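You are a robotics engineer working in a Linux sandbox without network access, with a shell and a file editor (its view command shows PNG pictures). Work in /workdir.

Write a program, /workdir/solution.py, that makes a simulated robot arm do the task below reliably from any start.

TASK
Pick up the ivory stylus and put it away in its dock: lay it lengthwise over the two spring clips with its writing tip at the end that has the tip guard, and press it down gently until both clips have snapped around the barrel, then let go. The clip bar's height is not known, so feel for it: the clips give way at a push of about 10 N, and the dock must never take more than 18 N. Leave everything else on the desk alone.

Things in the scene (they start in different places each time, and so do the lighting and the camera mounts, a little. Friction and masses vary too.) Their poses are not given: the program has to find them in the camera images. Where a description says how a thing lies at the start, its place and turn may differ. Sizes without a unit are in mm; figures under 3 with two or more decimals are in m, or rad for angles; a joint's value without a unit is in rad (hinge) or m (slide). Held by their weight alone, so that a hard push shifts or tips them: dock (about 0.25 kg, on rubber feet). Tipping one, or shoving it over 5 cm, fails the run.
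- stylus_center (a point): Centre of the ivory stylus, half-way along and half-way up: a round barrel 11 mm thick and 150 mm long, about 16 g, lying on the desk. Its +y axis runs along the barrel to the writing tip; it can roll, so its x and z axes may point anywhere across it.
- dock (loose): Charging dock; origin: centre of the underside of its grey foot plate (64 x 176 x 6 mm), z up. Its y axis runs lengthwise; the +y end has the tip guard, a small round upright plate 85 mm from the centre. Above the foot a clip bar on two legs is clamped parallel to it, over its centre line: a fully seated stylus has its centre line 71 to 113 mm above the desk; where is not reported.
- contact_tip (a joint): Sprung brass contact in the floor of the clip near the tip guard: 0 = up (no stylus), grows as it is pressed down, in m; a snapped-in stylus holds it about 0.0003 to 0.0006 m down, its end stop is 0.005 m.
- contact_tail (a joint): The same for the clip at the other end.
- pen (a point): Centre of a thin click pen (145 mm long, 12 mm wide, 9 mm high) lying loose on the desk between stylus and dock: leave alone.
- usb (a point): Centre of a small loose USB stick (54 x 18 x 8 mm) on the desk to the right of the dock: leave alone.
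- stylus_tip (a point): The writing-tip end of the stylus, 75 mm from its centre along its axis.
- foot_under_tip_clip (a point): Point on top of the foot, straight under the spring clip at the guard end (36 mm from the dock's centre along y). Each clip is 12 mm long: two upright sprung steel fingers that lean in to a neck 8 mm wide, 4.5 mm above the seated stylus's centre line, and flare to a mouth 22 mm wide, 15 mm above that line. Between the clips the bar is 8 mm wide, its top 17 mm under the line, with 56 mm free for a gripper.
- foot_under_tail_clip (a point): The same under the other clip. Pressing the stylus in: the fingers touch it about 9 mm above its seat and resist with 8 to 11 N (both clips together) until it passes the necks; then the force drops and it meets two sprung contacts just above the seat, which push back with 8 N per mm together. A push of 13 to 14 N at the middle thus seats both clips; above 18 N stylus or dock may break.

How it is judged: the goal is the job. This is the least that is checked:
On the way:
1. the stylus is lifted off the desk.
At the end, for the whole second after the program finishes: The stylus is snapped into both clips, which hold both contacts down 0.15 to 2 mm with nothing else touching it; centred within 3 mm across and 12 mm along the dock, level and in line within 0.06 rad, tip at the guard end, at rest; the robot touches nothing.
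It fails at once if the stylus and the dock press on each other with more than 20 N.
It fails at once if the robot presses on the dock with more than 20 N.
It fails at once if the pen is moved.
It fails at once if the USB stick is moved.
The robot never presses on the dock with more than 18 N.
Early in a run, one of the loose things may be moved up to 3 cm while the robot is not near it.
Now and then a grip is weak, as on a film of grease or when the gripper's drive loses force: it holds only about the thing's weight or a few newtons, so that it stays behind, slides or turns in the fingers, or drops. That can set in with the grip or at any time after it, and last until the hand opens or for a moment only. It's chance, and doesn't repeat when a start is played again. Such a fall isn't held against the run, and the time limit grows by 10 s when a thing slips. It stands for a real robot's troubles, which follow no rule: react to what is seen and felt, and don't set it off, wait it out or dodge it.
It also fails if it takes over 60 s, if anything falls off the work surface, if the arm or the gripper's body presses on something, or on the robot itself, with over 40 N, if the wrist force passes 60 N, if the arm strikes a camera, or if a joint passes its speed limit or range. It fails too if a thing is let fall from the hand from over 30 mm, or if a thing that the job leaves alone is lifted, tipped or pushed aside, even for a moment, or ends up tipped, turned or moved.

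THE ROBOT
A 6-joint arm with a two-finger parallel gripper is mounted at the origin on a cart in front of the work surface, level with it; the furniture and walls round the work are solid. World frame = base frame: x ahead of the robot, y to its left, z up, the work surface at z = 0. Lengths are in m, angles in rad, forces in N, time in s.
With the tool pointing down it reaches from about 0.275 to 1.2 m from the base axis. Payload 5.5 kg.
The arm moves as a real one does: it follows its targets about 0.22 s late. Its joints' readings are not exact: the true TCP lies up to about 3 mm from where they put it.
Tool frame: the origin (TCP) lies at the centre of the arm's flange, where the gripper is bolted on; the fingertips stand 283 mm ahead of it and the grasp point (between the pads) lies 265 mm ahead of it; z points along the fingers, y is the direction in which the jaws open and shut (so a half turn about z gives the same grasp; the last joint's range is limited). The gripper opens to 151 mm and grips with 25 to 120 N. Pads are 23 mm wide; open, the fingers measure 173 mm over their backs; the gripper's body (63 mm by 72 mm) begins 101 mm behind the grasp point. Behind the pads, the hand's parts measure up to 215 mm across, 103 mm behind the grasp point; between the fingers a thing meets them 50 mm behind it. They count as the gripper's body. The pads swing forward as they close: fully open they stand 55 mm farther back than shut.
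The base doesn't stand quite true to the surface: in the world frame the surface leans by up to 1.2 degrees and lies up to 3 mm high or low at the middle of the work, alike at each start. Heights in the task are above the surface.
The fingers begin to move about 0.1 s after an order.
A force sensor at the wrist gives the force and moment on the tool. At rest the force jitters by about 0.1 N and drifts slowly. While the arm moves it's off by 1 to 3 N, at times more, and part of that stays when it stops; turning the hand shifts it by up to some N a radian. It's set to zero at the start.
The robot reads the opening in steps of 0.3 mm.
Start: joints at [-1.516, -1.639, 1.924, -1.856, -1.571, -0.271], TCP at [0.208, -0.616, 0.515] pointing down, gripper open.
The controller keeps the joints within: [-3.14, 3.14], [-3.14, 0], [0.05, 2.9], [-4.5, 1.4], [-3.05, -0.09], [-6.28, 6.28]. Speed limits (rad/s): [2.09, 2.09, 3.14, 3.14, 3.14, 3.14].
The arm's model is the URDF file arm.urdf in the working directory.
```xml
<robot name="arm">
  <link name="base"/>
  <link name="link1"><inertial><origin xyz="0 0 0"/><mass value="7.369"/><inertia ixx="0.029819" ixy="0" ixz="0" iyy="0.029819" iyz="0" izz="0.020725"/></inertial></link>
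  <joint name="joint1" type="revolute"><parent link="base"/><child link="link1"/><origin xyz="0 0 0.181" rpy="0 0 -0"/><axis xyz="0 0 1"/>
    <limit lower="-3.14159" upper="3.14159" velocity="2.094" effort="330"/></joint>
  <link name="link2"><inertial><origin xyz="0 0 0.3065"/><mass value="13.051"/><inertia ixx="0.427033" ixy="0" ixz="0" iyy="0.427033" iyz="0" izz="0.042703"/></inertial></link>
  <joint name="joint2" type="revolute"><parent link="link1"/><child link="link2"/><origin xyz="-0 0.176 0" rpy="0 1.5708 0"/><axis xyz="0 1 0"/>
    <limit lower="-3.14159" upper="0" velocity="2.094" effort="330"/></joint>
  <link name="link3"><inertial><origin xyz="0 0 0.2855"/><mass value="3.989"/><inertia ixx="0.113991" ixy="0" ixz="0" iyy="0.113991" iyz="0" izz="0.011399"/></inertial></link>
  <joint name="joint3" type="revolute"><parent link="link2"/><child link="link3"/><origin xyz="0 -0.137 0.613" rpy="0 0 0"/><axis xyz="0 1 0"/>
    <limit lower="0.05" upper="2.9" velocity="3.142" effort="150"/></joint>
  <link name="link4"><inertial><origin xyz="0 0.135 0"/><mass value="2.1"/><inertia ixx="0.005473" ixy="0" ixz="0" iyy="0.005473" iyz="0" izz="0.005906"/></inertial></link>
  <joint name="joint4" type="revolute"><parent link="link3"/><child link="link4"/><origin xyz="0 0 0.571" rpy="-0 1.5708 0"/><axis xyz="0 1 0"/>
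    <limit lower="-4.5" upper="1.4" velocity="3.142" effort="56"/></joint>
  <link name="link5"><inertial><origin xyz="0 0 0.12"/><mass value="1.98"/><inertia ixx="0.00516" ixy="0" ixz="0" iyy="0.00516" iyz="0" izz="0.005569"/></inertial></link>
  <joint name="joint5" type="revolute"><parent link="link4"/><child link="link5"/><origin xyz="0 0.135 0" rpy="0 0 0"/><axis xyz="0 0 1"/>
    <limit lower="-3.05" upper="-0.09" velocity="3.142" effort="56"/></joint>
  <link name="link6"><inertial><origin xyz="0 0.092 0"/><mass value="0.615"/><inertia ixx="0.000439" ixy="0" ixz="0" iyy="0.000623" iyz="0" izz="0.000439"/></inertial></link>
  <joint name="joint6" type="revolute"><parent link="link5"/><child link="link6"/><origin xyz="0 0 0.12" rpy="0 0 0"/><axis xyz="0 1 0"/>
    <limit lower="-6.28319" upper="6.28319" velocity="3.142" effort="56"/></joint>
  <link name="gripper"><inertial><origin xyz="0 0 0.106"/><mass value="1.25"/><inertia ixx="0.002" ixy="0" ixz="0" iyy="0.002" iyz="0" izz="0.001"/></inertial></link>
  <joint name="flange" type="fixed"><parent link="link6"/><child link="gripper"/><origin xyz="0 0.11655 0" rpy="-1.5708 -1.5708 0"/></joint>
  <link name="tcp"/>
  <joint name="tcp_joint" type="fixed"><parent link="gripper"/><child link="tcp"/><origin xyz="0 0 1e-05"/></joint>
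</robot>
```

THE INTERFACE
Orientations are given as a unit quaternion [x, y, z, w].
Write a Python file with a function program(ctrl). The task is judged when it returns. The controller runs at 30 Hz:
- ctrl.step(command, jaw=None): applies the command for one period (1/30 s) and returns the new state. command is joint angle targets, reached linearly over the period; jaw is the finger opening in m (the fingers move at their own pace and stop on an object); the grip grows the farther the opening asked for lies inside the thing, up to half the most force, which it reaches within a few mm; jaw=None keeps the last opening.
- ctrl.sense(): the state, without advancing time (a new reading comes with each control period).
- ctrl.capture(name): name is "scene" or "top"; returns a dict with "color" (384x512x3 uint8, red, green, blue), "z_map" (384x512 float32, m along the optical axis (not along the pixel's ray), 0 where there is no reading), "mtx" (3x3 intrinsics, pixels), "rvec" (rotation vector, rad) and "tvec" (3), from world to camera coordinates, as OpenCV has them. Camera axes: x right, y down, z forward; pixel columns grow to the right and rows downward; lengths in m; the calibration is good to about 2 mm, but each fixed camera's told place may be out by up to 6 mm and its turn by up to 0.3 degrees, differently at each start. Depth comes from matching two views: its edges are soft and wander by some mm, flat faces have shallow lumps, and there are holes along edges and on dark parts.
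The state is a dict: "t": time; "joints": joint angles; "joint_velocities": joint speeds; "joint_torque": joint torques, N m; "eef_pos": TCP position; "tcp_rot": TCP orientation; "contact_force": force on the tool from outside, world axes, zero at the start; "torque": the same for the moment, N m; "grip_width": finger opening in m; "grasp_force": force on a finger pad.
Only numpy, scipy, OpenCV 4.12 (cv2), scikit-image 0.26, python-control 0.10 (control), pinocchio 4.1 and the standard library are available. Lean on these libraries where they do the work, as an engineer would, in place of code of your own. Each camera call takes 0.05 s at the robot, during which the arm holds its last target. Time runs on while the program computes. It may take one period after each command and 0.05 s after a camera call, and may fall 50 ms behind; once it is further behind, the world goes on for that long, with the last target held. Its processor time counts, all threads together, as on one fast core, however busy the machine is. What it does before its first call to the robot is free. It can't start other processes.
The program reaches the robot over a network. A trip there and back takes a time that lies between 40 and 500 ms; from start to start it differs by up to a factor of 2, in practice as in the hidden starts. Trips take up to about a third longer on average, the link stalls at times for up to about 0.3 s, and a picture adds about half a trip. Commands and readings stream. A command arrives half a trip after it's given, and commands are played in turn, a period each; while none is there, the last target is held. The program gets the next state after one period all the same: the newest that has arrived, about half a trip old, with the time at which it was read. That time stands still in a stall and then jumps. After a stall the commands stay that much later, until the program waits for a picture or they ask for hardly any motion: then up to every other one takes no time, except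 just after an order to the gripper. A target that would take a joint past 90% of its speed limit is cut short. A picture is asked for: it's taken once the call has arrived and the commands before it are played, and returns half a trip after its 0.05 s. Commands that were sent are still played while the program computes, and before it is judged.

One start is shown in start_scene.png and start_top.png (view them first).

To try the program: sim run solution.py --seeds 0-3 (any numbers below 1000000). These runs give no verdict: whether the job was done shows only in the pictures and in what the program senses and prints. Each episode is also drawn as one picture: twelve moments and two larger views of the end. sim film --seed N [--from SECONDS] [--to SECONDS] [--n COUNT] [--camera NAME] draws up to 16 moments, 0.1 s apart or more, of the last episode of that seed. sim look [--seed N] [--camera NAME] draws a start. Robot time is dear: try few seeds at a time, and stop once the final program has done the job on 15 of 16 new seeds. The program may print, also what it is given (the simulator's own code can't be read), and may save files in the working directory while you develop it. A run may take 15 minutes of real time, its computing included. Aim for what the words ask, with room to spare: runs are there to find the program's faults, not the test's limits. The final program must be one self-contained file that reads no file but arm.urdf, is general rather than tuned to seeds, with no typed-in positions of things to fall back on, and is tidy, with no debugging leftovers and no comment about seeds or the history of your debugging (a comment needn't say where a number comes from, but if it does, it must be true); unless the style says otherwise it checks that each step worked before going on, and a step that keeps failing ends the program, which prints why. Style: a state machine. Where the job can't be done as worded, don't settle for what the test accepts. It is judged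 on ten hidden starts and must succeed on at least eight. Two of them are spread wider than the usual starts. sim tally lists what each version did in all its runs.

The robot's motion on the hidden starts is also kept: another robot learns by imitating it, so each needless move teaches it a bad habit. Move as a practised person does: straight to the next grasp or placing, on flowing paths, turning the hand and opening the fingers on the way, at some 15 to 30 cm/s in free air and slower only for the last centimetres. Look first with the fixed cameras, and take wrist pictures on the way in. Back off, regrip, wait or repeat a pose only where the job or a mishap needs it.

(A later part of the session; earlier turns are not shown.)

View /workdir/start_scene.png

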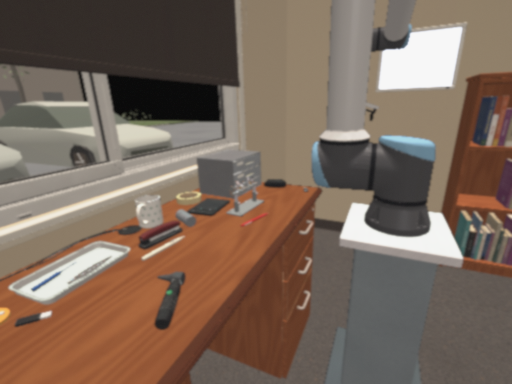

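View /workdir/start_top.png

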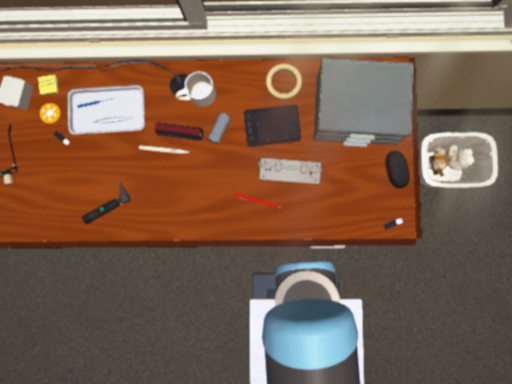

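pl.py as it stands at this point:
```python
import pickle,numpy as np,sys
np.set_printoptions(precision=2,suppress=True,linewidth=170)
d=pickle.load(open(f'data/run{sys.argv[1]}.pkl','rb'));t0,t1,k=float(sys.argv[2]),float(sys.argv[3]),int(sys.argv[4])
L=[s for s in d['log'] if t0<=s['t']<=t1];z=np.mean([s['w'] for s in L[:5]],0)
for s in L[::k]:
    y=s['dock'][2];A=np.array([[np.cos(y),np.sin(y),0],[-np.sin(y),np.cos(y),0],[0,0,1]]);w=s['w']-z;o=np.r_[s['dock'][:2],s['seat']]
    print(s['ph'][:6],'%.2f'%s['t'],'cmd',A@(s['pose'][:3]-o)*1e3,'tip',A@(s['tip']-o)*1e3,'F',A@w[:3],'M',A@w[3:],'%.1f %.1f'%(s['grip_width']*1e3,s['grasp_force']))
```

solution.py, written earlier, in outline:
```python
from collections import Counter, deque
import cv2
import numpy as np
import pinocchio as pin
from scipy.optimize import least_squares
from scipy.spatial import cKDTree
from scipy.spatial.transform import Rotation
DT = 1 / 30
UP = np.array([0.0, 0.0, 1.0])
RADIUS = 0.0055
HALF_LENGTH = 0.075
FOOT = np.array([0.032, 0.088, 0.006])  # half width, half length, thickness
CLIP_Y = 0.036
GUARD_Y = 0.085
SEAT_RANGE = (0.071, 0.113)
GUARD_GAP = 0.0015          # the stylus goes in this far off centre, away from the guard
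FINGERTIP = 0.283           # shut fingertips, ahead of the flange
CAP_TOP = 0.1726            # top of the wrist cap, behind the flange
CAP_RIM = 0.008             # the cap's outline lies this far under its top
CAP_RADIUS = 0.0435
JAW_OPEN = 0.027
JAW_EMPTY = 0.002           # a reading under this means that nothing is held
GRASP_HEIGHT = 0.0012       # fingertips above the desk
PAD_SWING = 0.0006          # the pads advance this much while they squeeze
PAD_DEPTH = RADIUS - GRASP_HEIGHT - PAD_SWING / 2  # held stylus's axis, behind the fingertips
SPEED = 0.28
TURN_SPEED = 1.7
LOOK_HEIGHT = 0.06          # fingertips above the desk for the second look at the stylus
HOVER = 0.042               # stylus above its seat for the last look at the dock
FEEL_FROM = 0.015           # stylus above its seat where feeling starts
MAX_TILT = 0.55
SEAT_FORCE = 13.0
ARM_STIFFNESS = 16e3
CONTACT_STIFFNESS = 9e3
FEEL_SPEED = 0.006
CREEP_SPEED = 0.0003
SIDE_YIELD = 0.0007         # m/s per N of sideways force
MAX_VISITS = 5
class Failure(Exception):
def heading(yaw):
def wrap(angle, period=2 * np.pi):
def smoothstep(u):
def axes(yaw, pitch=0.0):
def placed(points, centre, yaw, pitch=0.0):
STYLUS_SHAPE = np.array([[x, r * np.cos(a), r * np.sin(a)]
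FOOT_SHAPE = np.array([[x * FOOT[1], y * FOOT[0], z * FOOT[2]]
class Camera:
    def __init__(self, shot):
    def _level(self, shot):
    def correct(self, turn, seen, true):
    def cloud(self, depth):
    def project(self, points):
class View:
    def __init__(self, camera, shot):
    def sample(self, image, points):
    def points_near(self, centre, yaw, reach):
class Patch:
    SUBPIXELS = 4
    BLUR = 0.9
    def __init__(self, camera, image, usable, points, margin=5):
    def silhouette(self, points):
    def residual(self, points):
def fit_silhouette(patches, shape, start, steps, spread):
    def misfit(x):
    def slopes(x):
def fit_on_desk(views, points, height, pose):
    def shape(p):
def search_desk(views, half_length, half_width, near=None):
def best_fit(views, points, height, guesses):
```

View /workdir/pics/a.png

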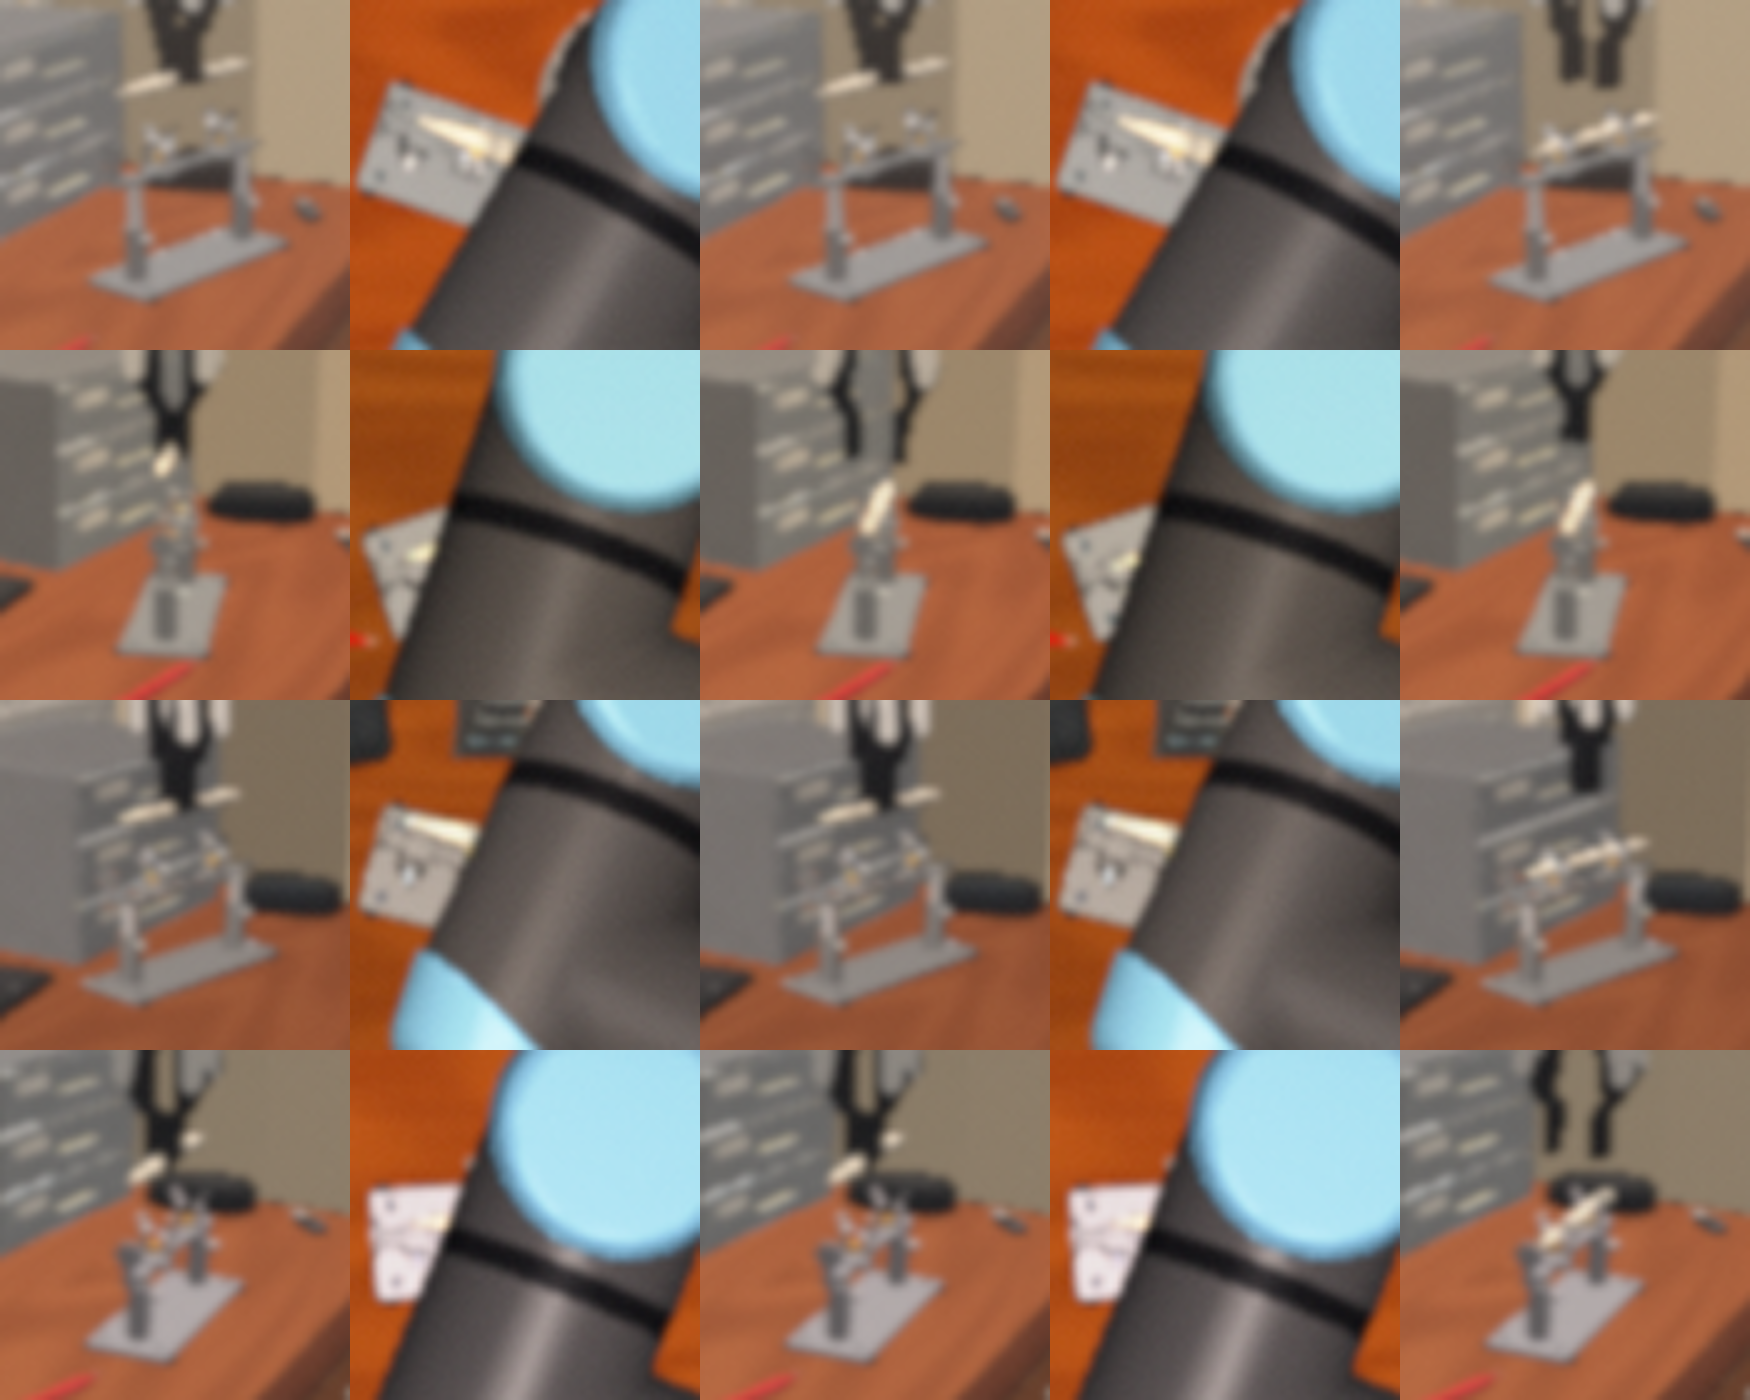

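```bash
cd /workdir; python pl.py 2 13.0 14.45 1 | tail -34; python pl.py 3 10.5 19 6 | tail -36; sim film --seed 2 --from 13.2 --to 14.7 --n 4 --camera x; sim film --seed 2 --from 13.2 --to 14.7 --n 4
```

```text
press 13.33 cmd [-1.5  -0.    6.58] tip [-1.49  0.02  8.38] F [-0.12  0.4   0.22] M [ 0.05 -0.01  0.01] 4.5 57.2
press 13.37 cmd [-1.5  -0.    6.44] tip [-1.49  0.02  8.23] F [-0.03  0.45  0.24] M [ 0.1  -0.01  0.  ] 4.5 57.2
press 13.40 cmd [-1.5  -0.    6.29] tip [-1.49  0.03  8.07] F [-0.16  0.5   0.68] M [ 0.18 -0.01  0.02] 4.5 57.2
press 13.43 cmd [-1.5   0.    6.15] tip [-1.49  0.04  7.91] F [-0.14  0.95  0.61] M [ 0.28 -0.02  0.02] 4.5 57.2
press 13.47 cmd [-1.5   0.01  6.01] tip [-1.49  0.06  7.74] F [-0.09  1.26  0.84] M [ 0.4  -0.01  0.03] 4.5 57.3
press 13.50 cmd [-1.5   0.03  5.87] tip [-1.49  0.08  7.58] F [-0.11  1.34  1.15] M [ 0.51 -0.02  0.02] 4.5 57.3
press 13.53 cmd [-1.5   0.06  5.73] tip [-1.49  0.09  7.47] F [-0.03  1.52  1.31] M [ 0.58 -0.02  0.01] 4.5 57.3
press 13.57 cmd [-1.5   0.09  5.6 ] tip [-1.49  0.11  7.27] F [0.04 1.97 1.17] M [ 0.58 -0.02  0.02] 4.5 57.3
press 13.60 cmd [-1.5   0.13  5.45] tip [-1.48  0.11  7.12] F [-0.3   1.75  1.39] M [ 0.58 -0.03  0.02] 4.5 57.3
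press 13.63 cmd [-1.5   0.17  5.3 ] tip [-1.49  0.11  6.98] F [-0.03  1.55  2.23] M [ 0.67 -0.02  0.04] 4.5 57.4
press 13.67 cmd [-1.5   0.22  5.19] tip [-1.49  0.08  6.86] F [0.07 2.13 3.89] M [ 0.84 -0.05  0.02] 4.5 57.6
press 13.70 cmd [-1.5   0.27  5.14] tip [-1.5   0.01  6.79] F [0.07 2.62 5.34] M [ 1.   -0.08  0.02] 4.5 57.7
press 13.73 cmd [-1.5   0.33  5.13] tip [-1.51 -0.07  6.74] F [0.53 2.9  7.12] M [ 1.11 -0.14  0.01] 4.5 57.8
press 13.77 cmd [-1.5   0.41  5.12] tip [-1.52 -0.15  6.69] F [0.56 3.18 8.08] M [ 1.23 -0.17  0.01] 4.5 58.0
press 13.80 cmd [-1.5   0.5   5.11] tip [-1.53 -0.23  6.65] F [0.47 3.54 9.76] M [ 1.36 -0.21  0.03] 4.5 58.1
press 13.83 cmd [-1.5   0.59  5.1 ] tip [-1.54 -0.3   6.6 ] F [ 0.7   3.91 11.55] M [ 1.49 -0.27  0.01] 4.5 58.2
press 13.87 cmd [-1.5   0.7   5.09] tip [-1.55 -0.37  6.56] F [ 0.84  4.04 12.79] M [ 1.63 -0.32  0.02] 4.5 58.4
press 13.90 cmd [-1.5   0.82  5.08] tip [-1.56 -0.43  6.52] F [ 0.87  4.24 13.68] M [ 1.74 -0.31  0.02] 4.5 58.5
push_h 13.93 cmd [-1.5   0.82  5.08] tip [-1.58 -0.47  6.46] F [ 0.8   4.54 15.03] M [ 1.86 -0.33  0.01] 4.5 58.6
push_h 13.97 cmd [-1.5   0.82  5.08] tip [-1.59 -0.52  6.43] F [ 0.95  4.95 16.58] M [ 1.95 -0.37  0.  ] 4.5 58.7
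push_h 13.99 cmd [-1.5   0.82  5.08] tip [-1.6  -0.54  6.4 ] F [ 0.9   4.86 16.25] M [ 1.89 -0.29  0.  ] 4.5 58.7
push_h 14.03 cmd [-1.5   0.82  5.08] tip [-1.62 -0.53  6.35] F [ 0.67  5.03 16.8 ] M [ 2.04 -0.3   0.01] 4.5 58.7
push_h 14.07 cmd [-1.5   0.82  5.08] tip [-1.63 -0.52  6.33] F [ 0.79  5.12 17.62] M [ 2.04 -0.32  0.01] 4.5 58.8
push_h 14.10 cmd [-1.5   0.82  5.08] tip [-1.64 -0.49  6.31] F [ 0.77  5.11 17.95] M [ 2.09 -0.3   0.01] 4.5 58.8
push_h 14.12 cmd [-1.5   0.82  5.08] tip [-1.65 -0.46  6.3 ] F [ 0.55  5.27 17.71] M [ 2.08 -0.3   0.  ] 4.5 58.8
push_h 14.17 cmd [-1.5   0.82  5.08] tip [-1.65 -0.39  6.27] F [ 0.67  5.24 18.16] M [ 2.1  -0.28 -0.01] 4.5 58.8
push_h 14.20 cmd [-1.5   0.82  5.08] tip [-1.65 -0.32  6.25] F [ 0.26  3.66 11.61] M [ 1.55 -0.15 -0.  ] 5.3 50.5
push_h 14.23 cmd [-1.5   0.82  5.08] tip [-1.61 -0.03  5.96] F [-0.11  1.77  2.44] M [0.63 0.07 0.  ] 9.7 13.4
push_h 14.27 cmd [-1.5   0.82  5.08] tip [-1.55  0.37  5.55] F [ 0.21  0.4  -0.16] M [ 0.01 -0.01 -0.01] 15.0 0.0
push_h 14.30 cmd [-1.5   0.82  5.08] tip [-1.52  0.59  5.31] F [0.26 0.04 0.04] M [ 0.04 -0.    0.  ] 20.3 0.0
push_h 14.33 cmd [-1.5   0.82  5.09] tip [-1.5   0.69  5.19] F [0.32 0.22 0.25] M [-0.01 -0.01 -0.  ] 25.5 0.0
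push_h 14.37 cmd [-1.5   0.82  5.15] tip [-1.5   0.73  5.14] F [ 0.19  0.09 -0.  ] M [-0.   -0.    0.02] 26.8 0.0
push_h 14.39 cmd [-1.5   0.82  5.31] tip [-1.5   0.76  5.12] F [-0.05  0.02  0.22] M [-0.01  0.01  0.01] 27.1 0.0
push_h 14.43 cmd [-1.5   0.82  5.63] tip [-1.5   0.78  5.1 ] F [ 0.    0.14 -0.01] M [ 0.   -0.01  0.01] 27.1 0.0
press 11.96 cmd [-1.5  -0.   10.75] tip [-1.47  0.04 12.27] F [ 0.23 -0.2  -0.33] M [ 0.01 -0.    0.01] 4.5 57.3
press 12.16 cmd [-1.5  -0.    9.55] tip [-1.48  0.03 11.17] F [-0.11 -0.1  -0.11] M [ 0.01 -0.02  0.  ] 4.5 57.3
press 12.36 cmd [-1.5 -0.   8.7] tip [-1.49  0.01 10.55] F [-0.05 -0.4   0.12] M [0.   0.01 0.01] 4.5 57.3
press 12.56 cmd [-1.5 -0.   7.8] tip [-1.49  0.01  9.55] F [-0.08 -0.15  0.17] M [-0.   -0.01  0.01] 4.5 57.3
press 12.76 cmd [-1.5  -0.    6.86] tip [-1.49  0.01  8.68] F [0.04 0.13 0.07] M [-0.01 -0.01 -0.  ] 4.5 57.3
press 12.96 cmd [-1.5  -0.    5.97] tip [-1.49  0.01  7.76] F [-0.01 -0.2   0.11] M [-0.   -0.02 -0.01] 4.5 57.3
press 13.16 cmd [-1.5  -0.    5.06] tip [-1.49  0.01  6.85] F [ 0.02  0.05 -0.07] M [-0.   -0.01 -0.01] 4.5 57.3
press 13.36 cmd [-1.5  -0.    4.15] tip [-1.49  0.01  5.94] F [-0.04 -0.09  0.21] M [0.02 0.01 0.01] 4.5 57.3
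press 13.56 cmd [-1.5  -0.    3.24] tip [-1.49  0.01  5.03] F [-0.02  0.04 -0.35] M [ 0.01 -0.02  0.02] 4.5 57.3
press 13.76 cmd [-1.5  -0.    2.36] tip [-1.51  0.02  4.14] F [0.09 0.81 1.58] M [ 0.31 -0.01 -0.03] 4.5 57.4
press 13.96 cmd [-1.5   0.32  1.92] tip [-1.59  0.02  3.33] F [0.22 3.25 5.58] M [ 1.32 -0.04 -0.05] 4.5 57.9
press 14.16 cmd [-1.5   0.98  1.47] tip [-1.65 -0.02  2.68] F [0.22 3.74 7.27] M [ 1.52 -0.1  -0.08] 4.5 58.1
press 14.36 cmd [-1.5   1.7   1.07] tip [-1.7   0.18  2.29] F [0.24 2.88 8.28] M [ 1.13 -0.15 -0.05] 4.5 58.1
press 14.56 cmd [-1.5   2.14  0.84] tip [-1.74  0.52  2.01] F [0.5  0.78 8.08] M [ 0.38 -0.24 -0.06] 4.5 58.1
press 14.77 cmd [-1.5   2.21  0.57] tip [-1.78  0.97  1.78] F [ 0.55 -0.77  8.18] M [-0.38 -0.28 -0.06] 4.5 58.2
press 14.96 cmd [-1.5   2.01  0.36] tip [-1.81  1.21  1.6 ] F [ 0.75 -2.02  8.17] M [-0.79 -0.27 -0.03] 4.5 58.3
press 15.16 cmd [-1.5   1.65  0.12] tip [-1.83  1.26  1.37] F [ 0.26 -2.19  7.95] M [-0.86 -0.19 -0.05] 4.5 58.3
press 15.36 cmd [-1.5   1.29 -0.15] tip [-1.8   1.15  1.09] F [ 0.31 -1.57  7.81] M [-0.64 -0.17 -0.04] 4.5 58.3
press 15.56 cmd [-1.5   1.06 -0.51] tip [-1.8   0.96  0.76] F [-0.08 -1.01  7.15] M [-0.31 -0.01 -0.04] 4.5 58.2
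press 15.76 cmd [-1.5   0.99 -0.96] tip [-1.78  0.77  0.36] F [-0.42 -0.29  6.33] M [-0.02  0.07 -0.04] 4.5 58.2
press 15.96 cmd [-1.5   0.99 -1.46] tip [-1.74  0.67 -0.1 ] F [-0.51  0.14  5.27] M [ 0.11  0.13 -0.04] 4.5 58.1
press 16.16 cmd [-1.5   1.01 -2.1 ] tip [-1.7   0.68 -0.62] F [-0.27  0.03  3.95] M [ 0.07  0.11 -0.04] 4.5 58.0
press 16.36 cmd [-1.5   1.01 -2.74] tip [-1.66  0.72 -1.21] F [-0.56 -0.14  3.31] M [-0.04  0.12 -0.02] 4.5 57.9
press 16.56 cmd [-1.5   1.   -3.55] tip [-1.61  0.8  -1.92] F [-0.35 -0.37  1.68] M [-0.18  0.08 -0.05] 4.5 57.8
press 16.76 cmd [-1.5   0.93 -4.42] tip [-1.56  0.87 -2.67] F [-0.37 -1.04  0.36] M [-0.33  0.11 -0.04] 4.5 57.7
press 16.96 cmd [-1.5   0.79 -5.43] tip [-1.51  0.93 -3.56] F [-0.23 -1.19 -0.84] M [-0.44  0.08 -0.03] 4.5 57.6
press 17.16 cmd [-1.5   0.62 -6.46] tip [-1.46  0.96 -4.54] F [-0.06 -1.15 -1.92] M [-0.37  0.05 -0.05] 4.5 57.5
press 17.36 cmd [-1.5   0.48 -7.24] tip [-1.5   0.71 -5.39] F [0.54 0.34 2.48] M [ 0.18 -0.27 -0.09] 4.5 57.9
press 17.56 cmd [-1.5   0.66 -7.41] tip [-1.63  0.35 -6.13] F [0.97 2.1  8.06] M [ 0.82 -0.38 -0.01] 4.5 58.3
press 17.76 cmd [-1.5   1.06 -7.55] tip [-1.74  0.04 -6.55] F [ 1.29  2.03 10.82] M [ 0.98 -0.5  -0.  ] 4.5 58.5
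press 17.96 cmd [-1.5   1.43 -7.64] tip [-1.82  0.04 -6.68] F [ 1.06  1.28 11.86] M [ 0.59 -0.47  0.01] 4.5 58.6
press 18.16 cmd [-1.5   1.61 -7.7 ] tip [-1.83  0.18 -6.69] F [ 1.29 -0.46 11.9 ] M [-0.14 -0.6   0.01] 4.5 58.6
press 18.36 cmd [-1.5   1.48 -7.76] tip [-1.85  0.31 -6.66] F [ 1.98 -2.37 11.37] M [-0.87 -0.72 -0.01] 4.5 58.5
press 18.56 cmd [-1.5   1.11 -7.82] tip [-1.87  0.39 -6.68] F [ 1.59 -2.4  11.43] M [-0.89 -0.66 -0.02] 4.5 58.6
press 18.76 cmd [-1.5   0.76 -7.88] tip [-1.83  0.32 -6.77] F [ 1.98 -1.47 12.  ] M [-0.44 -0.77 -0.03] 4.5 58.6
releas 18.96 cmd [-1.5   0.67 -7.16] tip [-1.83  0.17 -6.91] F [ 1.91  0.81 13.26] M [ 0.42 -0.76 -0.01] 4.5 58.7
picture: /workdir/pics/part_0_2.png
refused: cameras: scene, top
```

```bash
cd /workdir; cat > an.py <<'E'
import pickle,sys,numpy as np,cv2
import solution as S
from solution import *
np.set_printoptions(precision=2,suppress=True,linewidth=160)
class C:
    def __init__(s,d):s.d=d
    def capture(s,n):return [p for p in s.d['pics'] if p[0]==n][0][2]
    def sense(s):return s.d['pics'][0][3]
rows=[]
for f in sys.argv[1:]:
    d=pickle.load(open(f'data/run{f}.pkl','rb'));j=Job(C(d));j.survey();P=d['pics'];L=d['log'];dock=L[-1]['dock']
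    sc=[p for p in P if p[0]=='scene'];V=[View(j.cameras['scene'],p[2]) for p in sc];bg=np.maximum(V[0].colour[...,1],V[1].colour[...,1])
    tip=[s for s in L if s['ph']=='press'][3]['tip'];A=axes(dock[2])
    for nm,v,c in(('hover',V[2],tip),('end',V[-1],np.r_[dock[:2],j.seat]-GUARD_GAP*A[:,0])):
        fresh=np.clip((v.colour[...,1]-bg-10)/70,0,1);sh=lambda p:placed(STYLUS_SHAPE,c+A@[0,p[0],p[1]],dock[2]);pa=Patch(v.camera,fresh,v.colour[...,1]>70,sh([0,0]))
        p,q=fit_silhouette([pa],sh,[0,0],[.002,.002],[.02,.02]);print(f,nm,p*1e3,q)
    print('  dock after',(find_foot([V[-1]],dock)-find_foot([V[2]],dock))*1e3)
    t=View(j.cameras['top'],[p for p in P if p[0]=='top'][2][2]);g=placed(np.dstack([*np.meshgrid(-np.arange(-.11,.11,.0002),np.arange(-.04,.04,.0002)),np.zeros((400,1100))]),tip+[0,0,.002],dock[2])
    im=cv2.remap(t.colour,*np.moveaxis(t.camera.project(g).astype('f4'),2,0),cv2.INTER_CUBIC).clip(0,255).astype('u1')[...,::-1].copy();im[200,::6]=(255,0,0);im[::6,175]=(255,0,0);rows.append(im[:,:550])
cv2.imwrite('pics/a.png',np.vstack([np.hstack(rows[i:i+2]) for i in range(0,len(rows),2)]))
E
python an.py 0 1 2 3
```

View /workdir/pics/a.png

View /workdir/pics/part_0_2.png

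```text
0 hover [73.28 32.89] 0.04803521060973159
0 end [ 0.03 -1.58] 0.6817346743948425
  dock after [-0.06  0.72 -0.96]
1 hover [-3.25  5.03] 0.600634414893609
1 end [ 0.23 -1.31] 0.8570371843248713
  dock after [0.09 0.09 0.39]
2 hover [-9.32  6.23] 0.6451958794210852
2 end [-9.73 -3.45] 0.6520600634653507
  dock after [-0.09 -0.5   1.63]
3 hover [-7.27  6.45] 0.6114166817306408
3 end [2.18 2.15] 0.8994997182307384
  dock after [-0.02 -0.02 -0.3 ]
```

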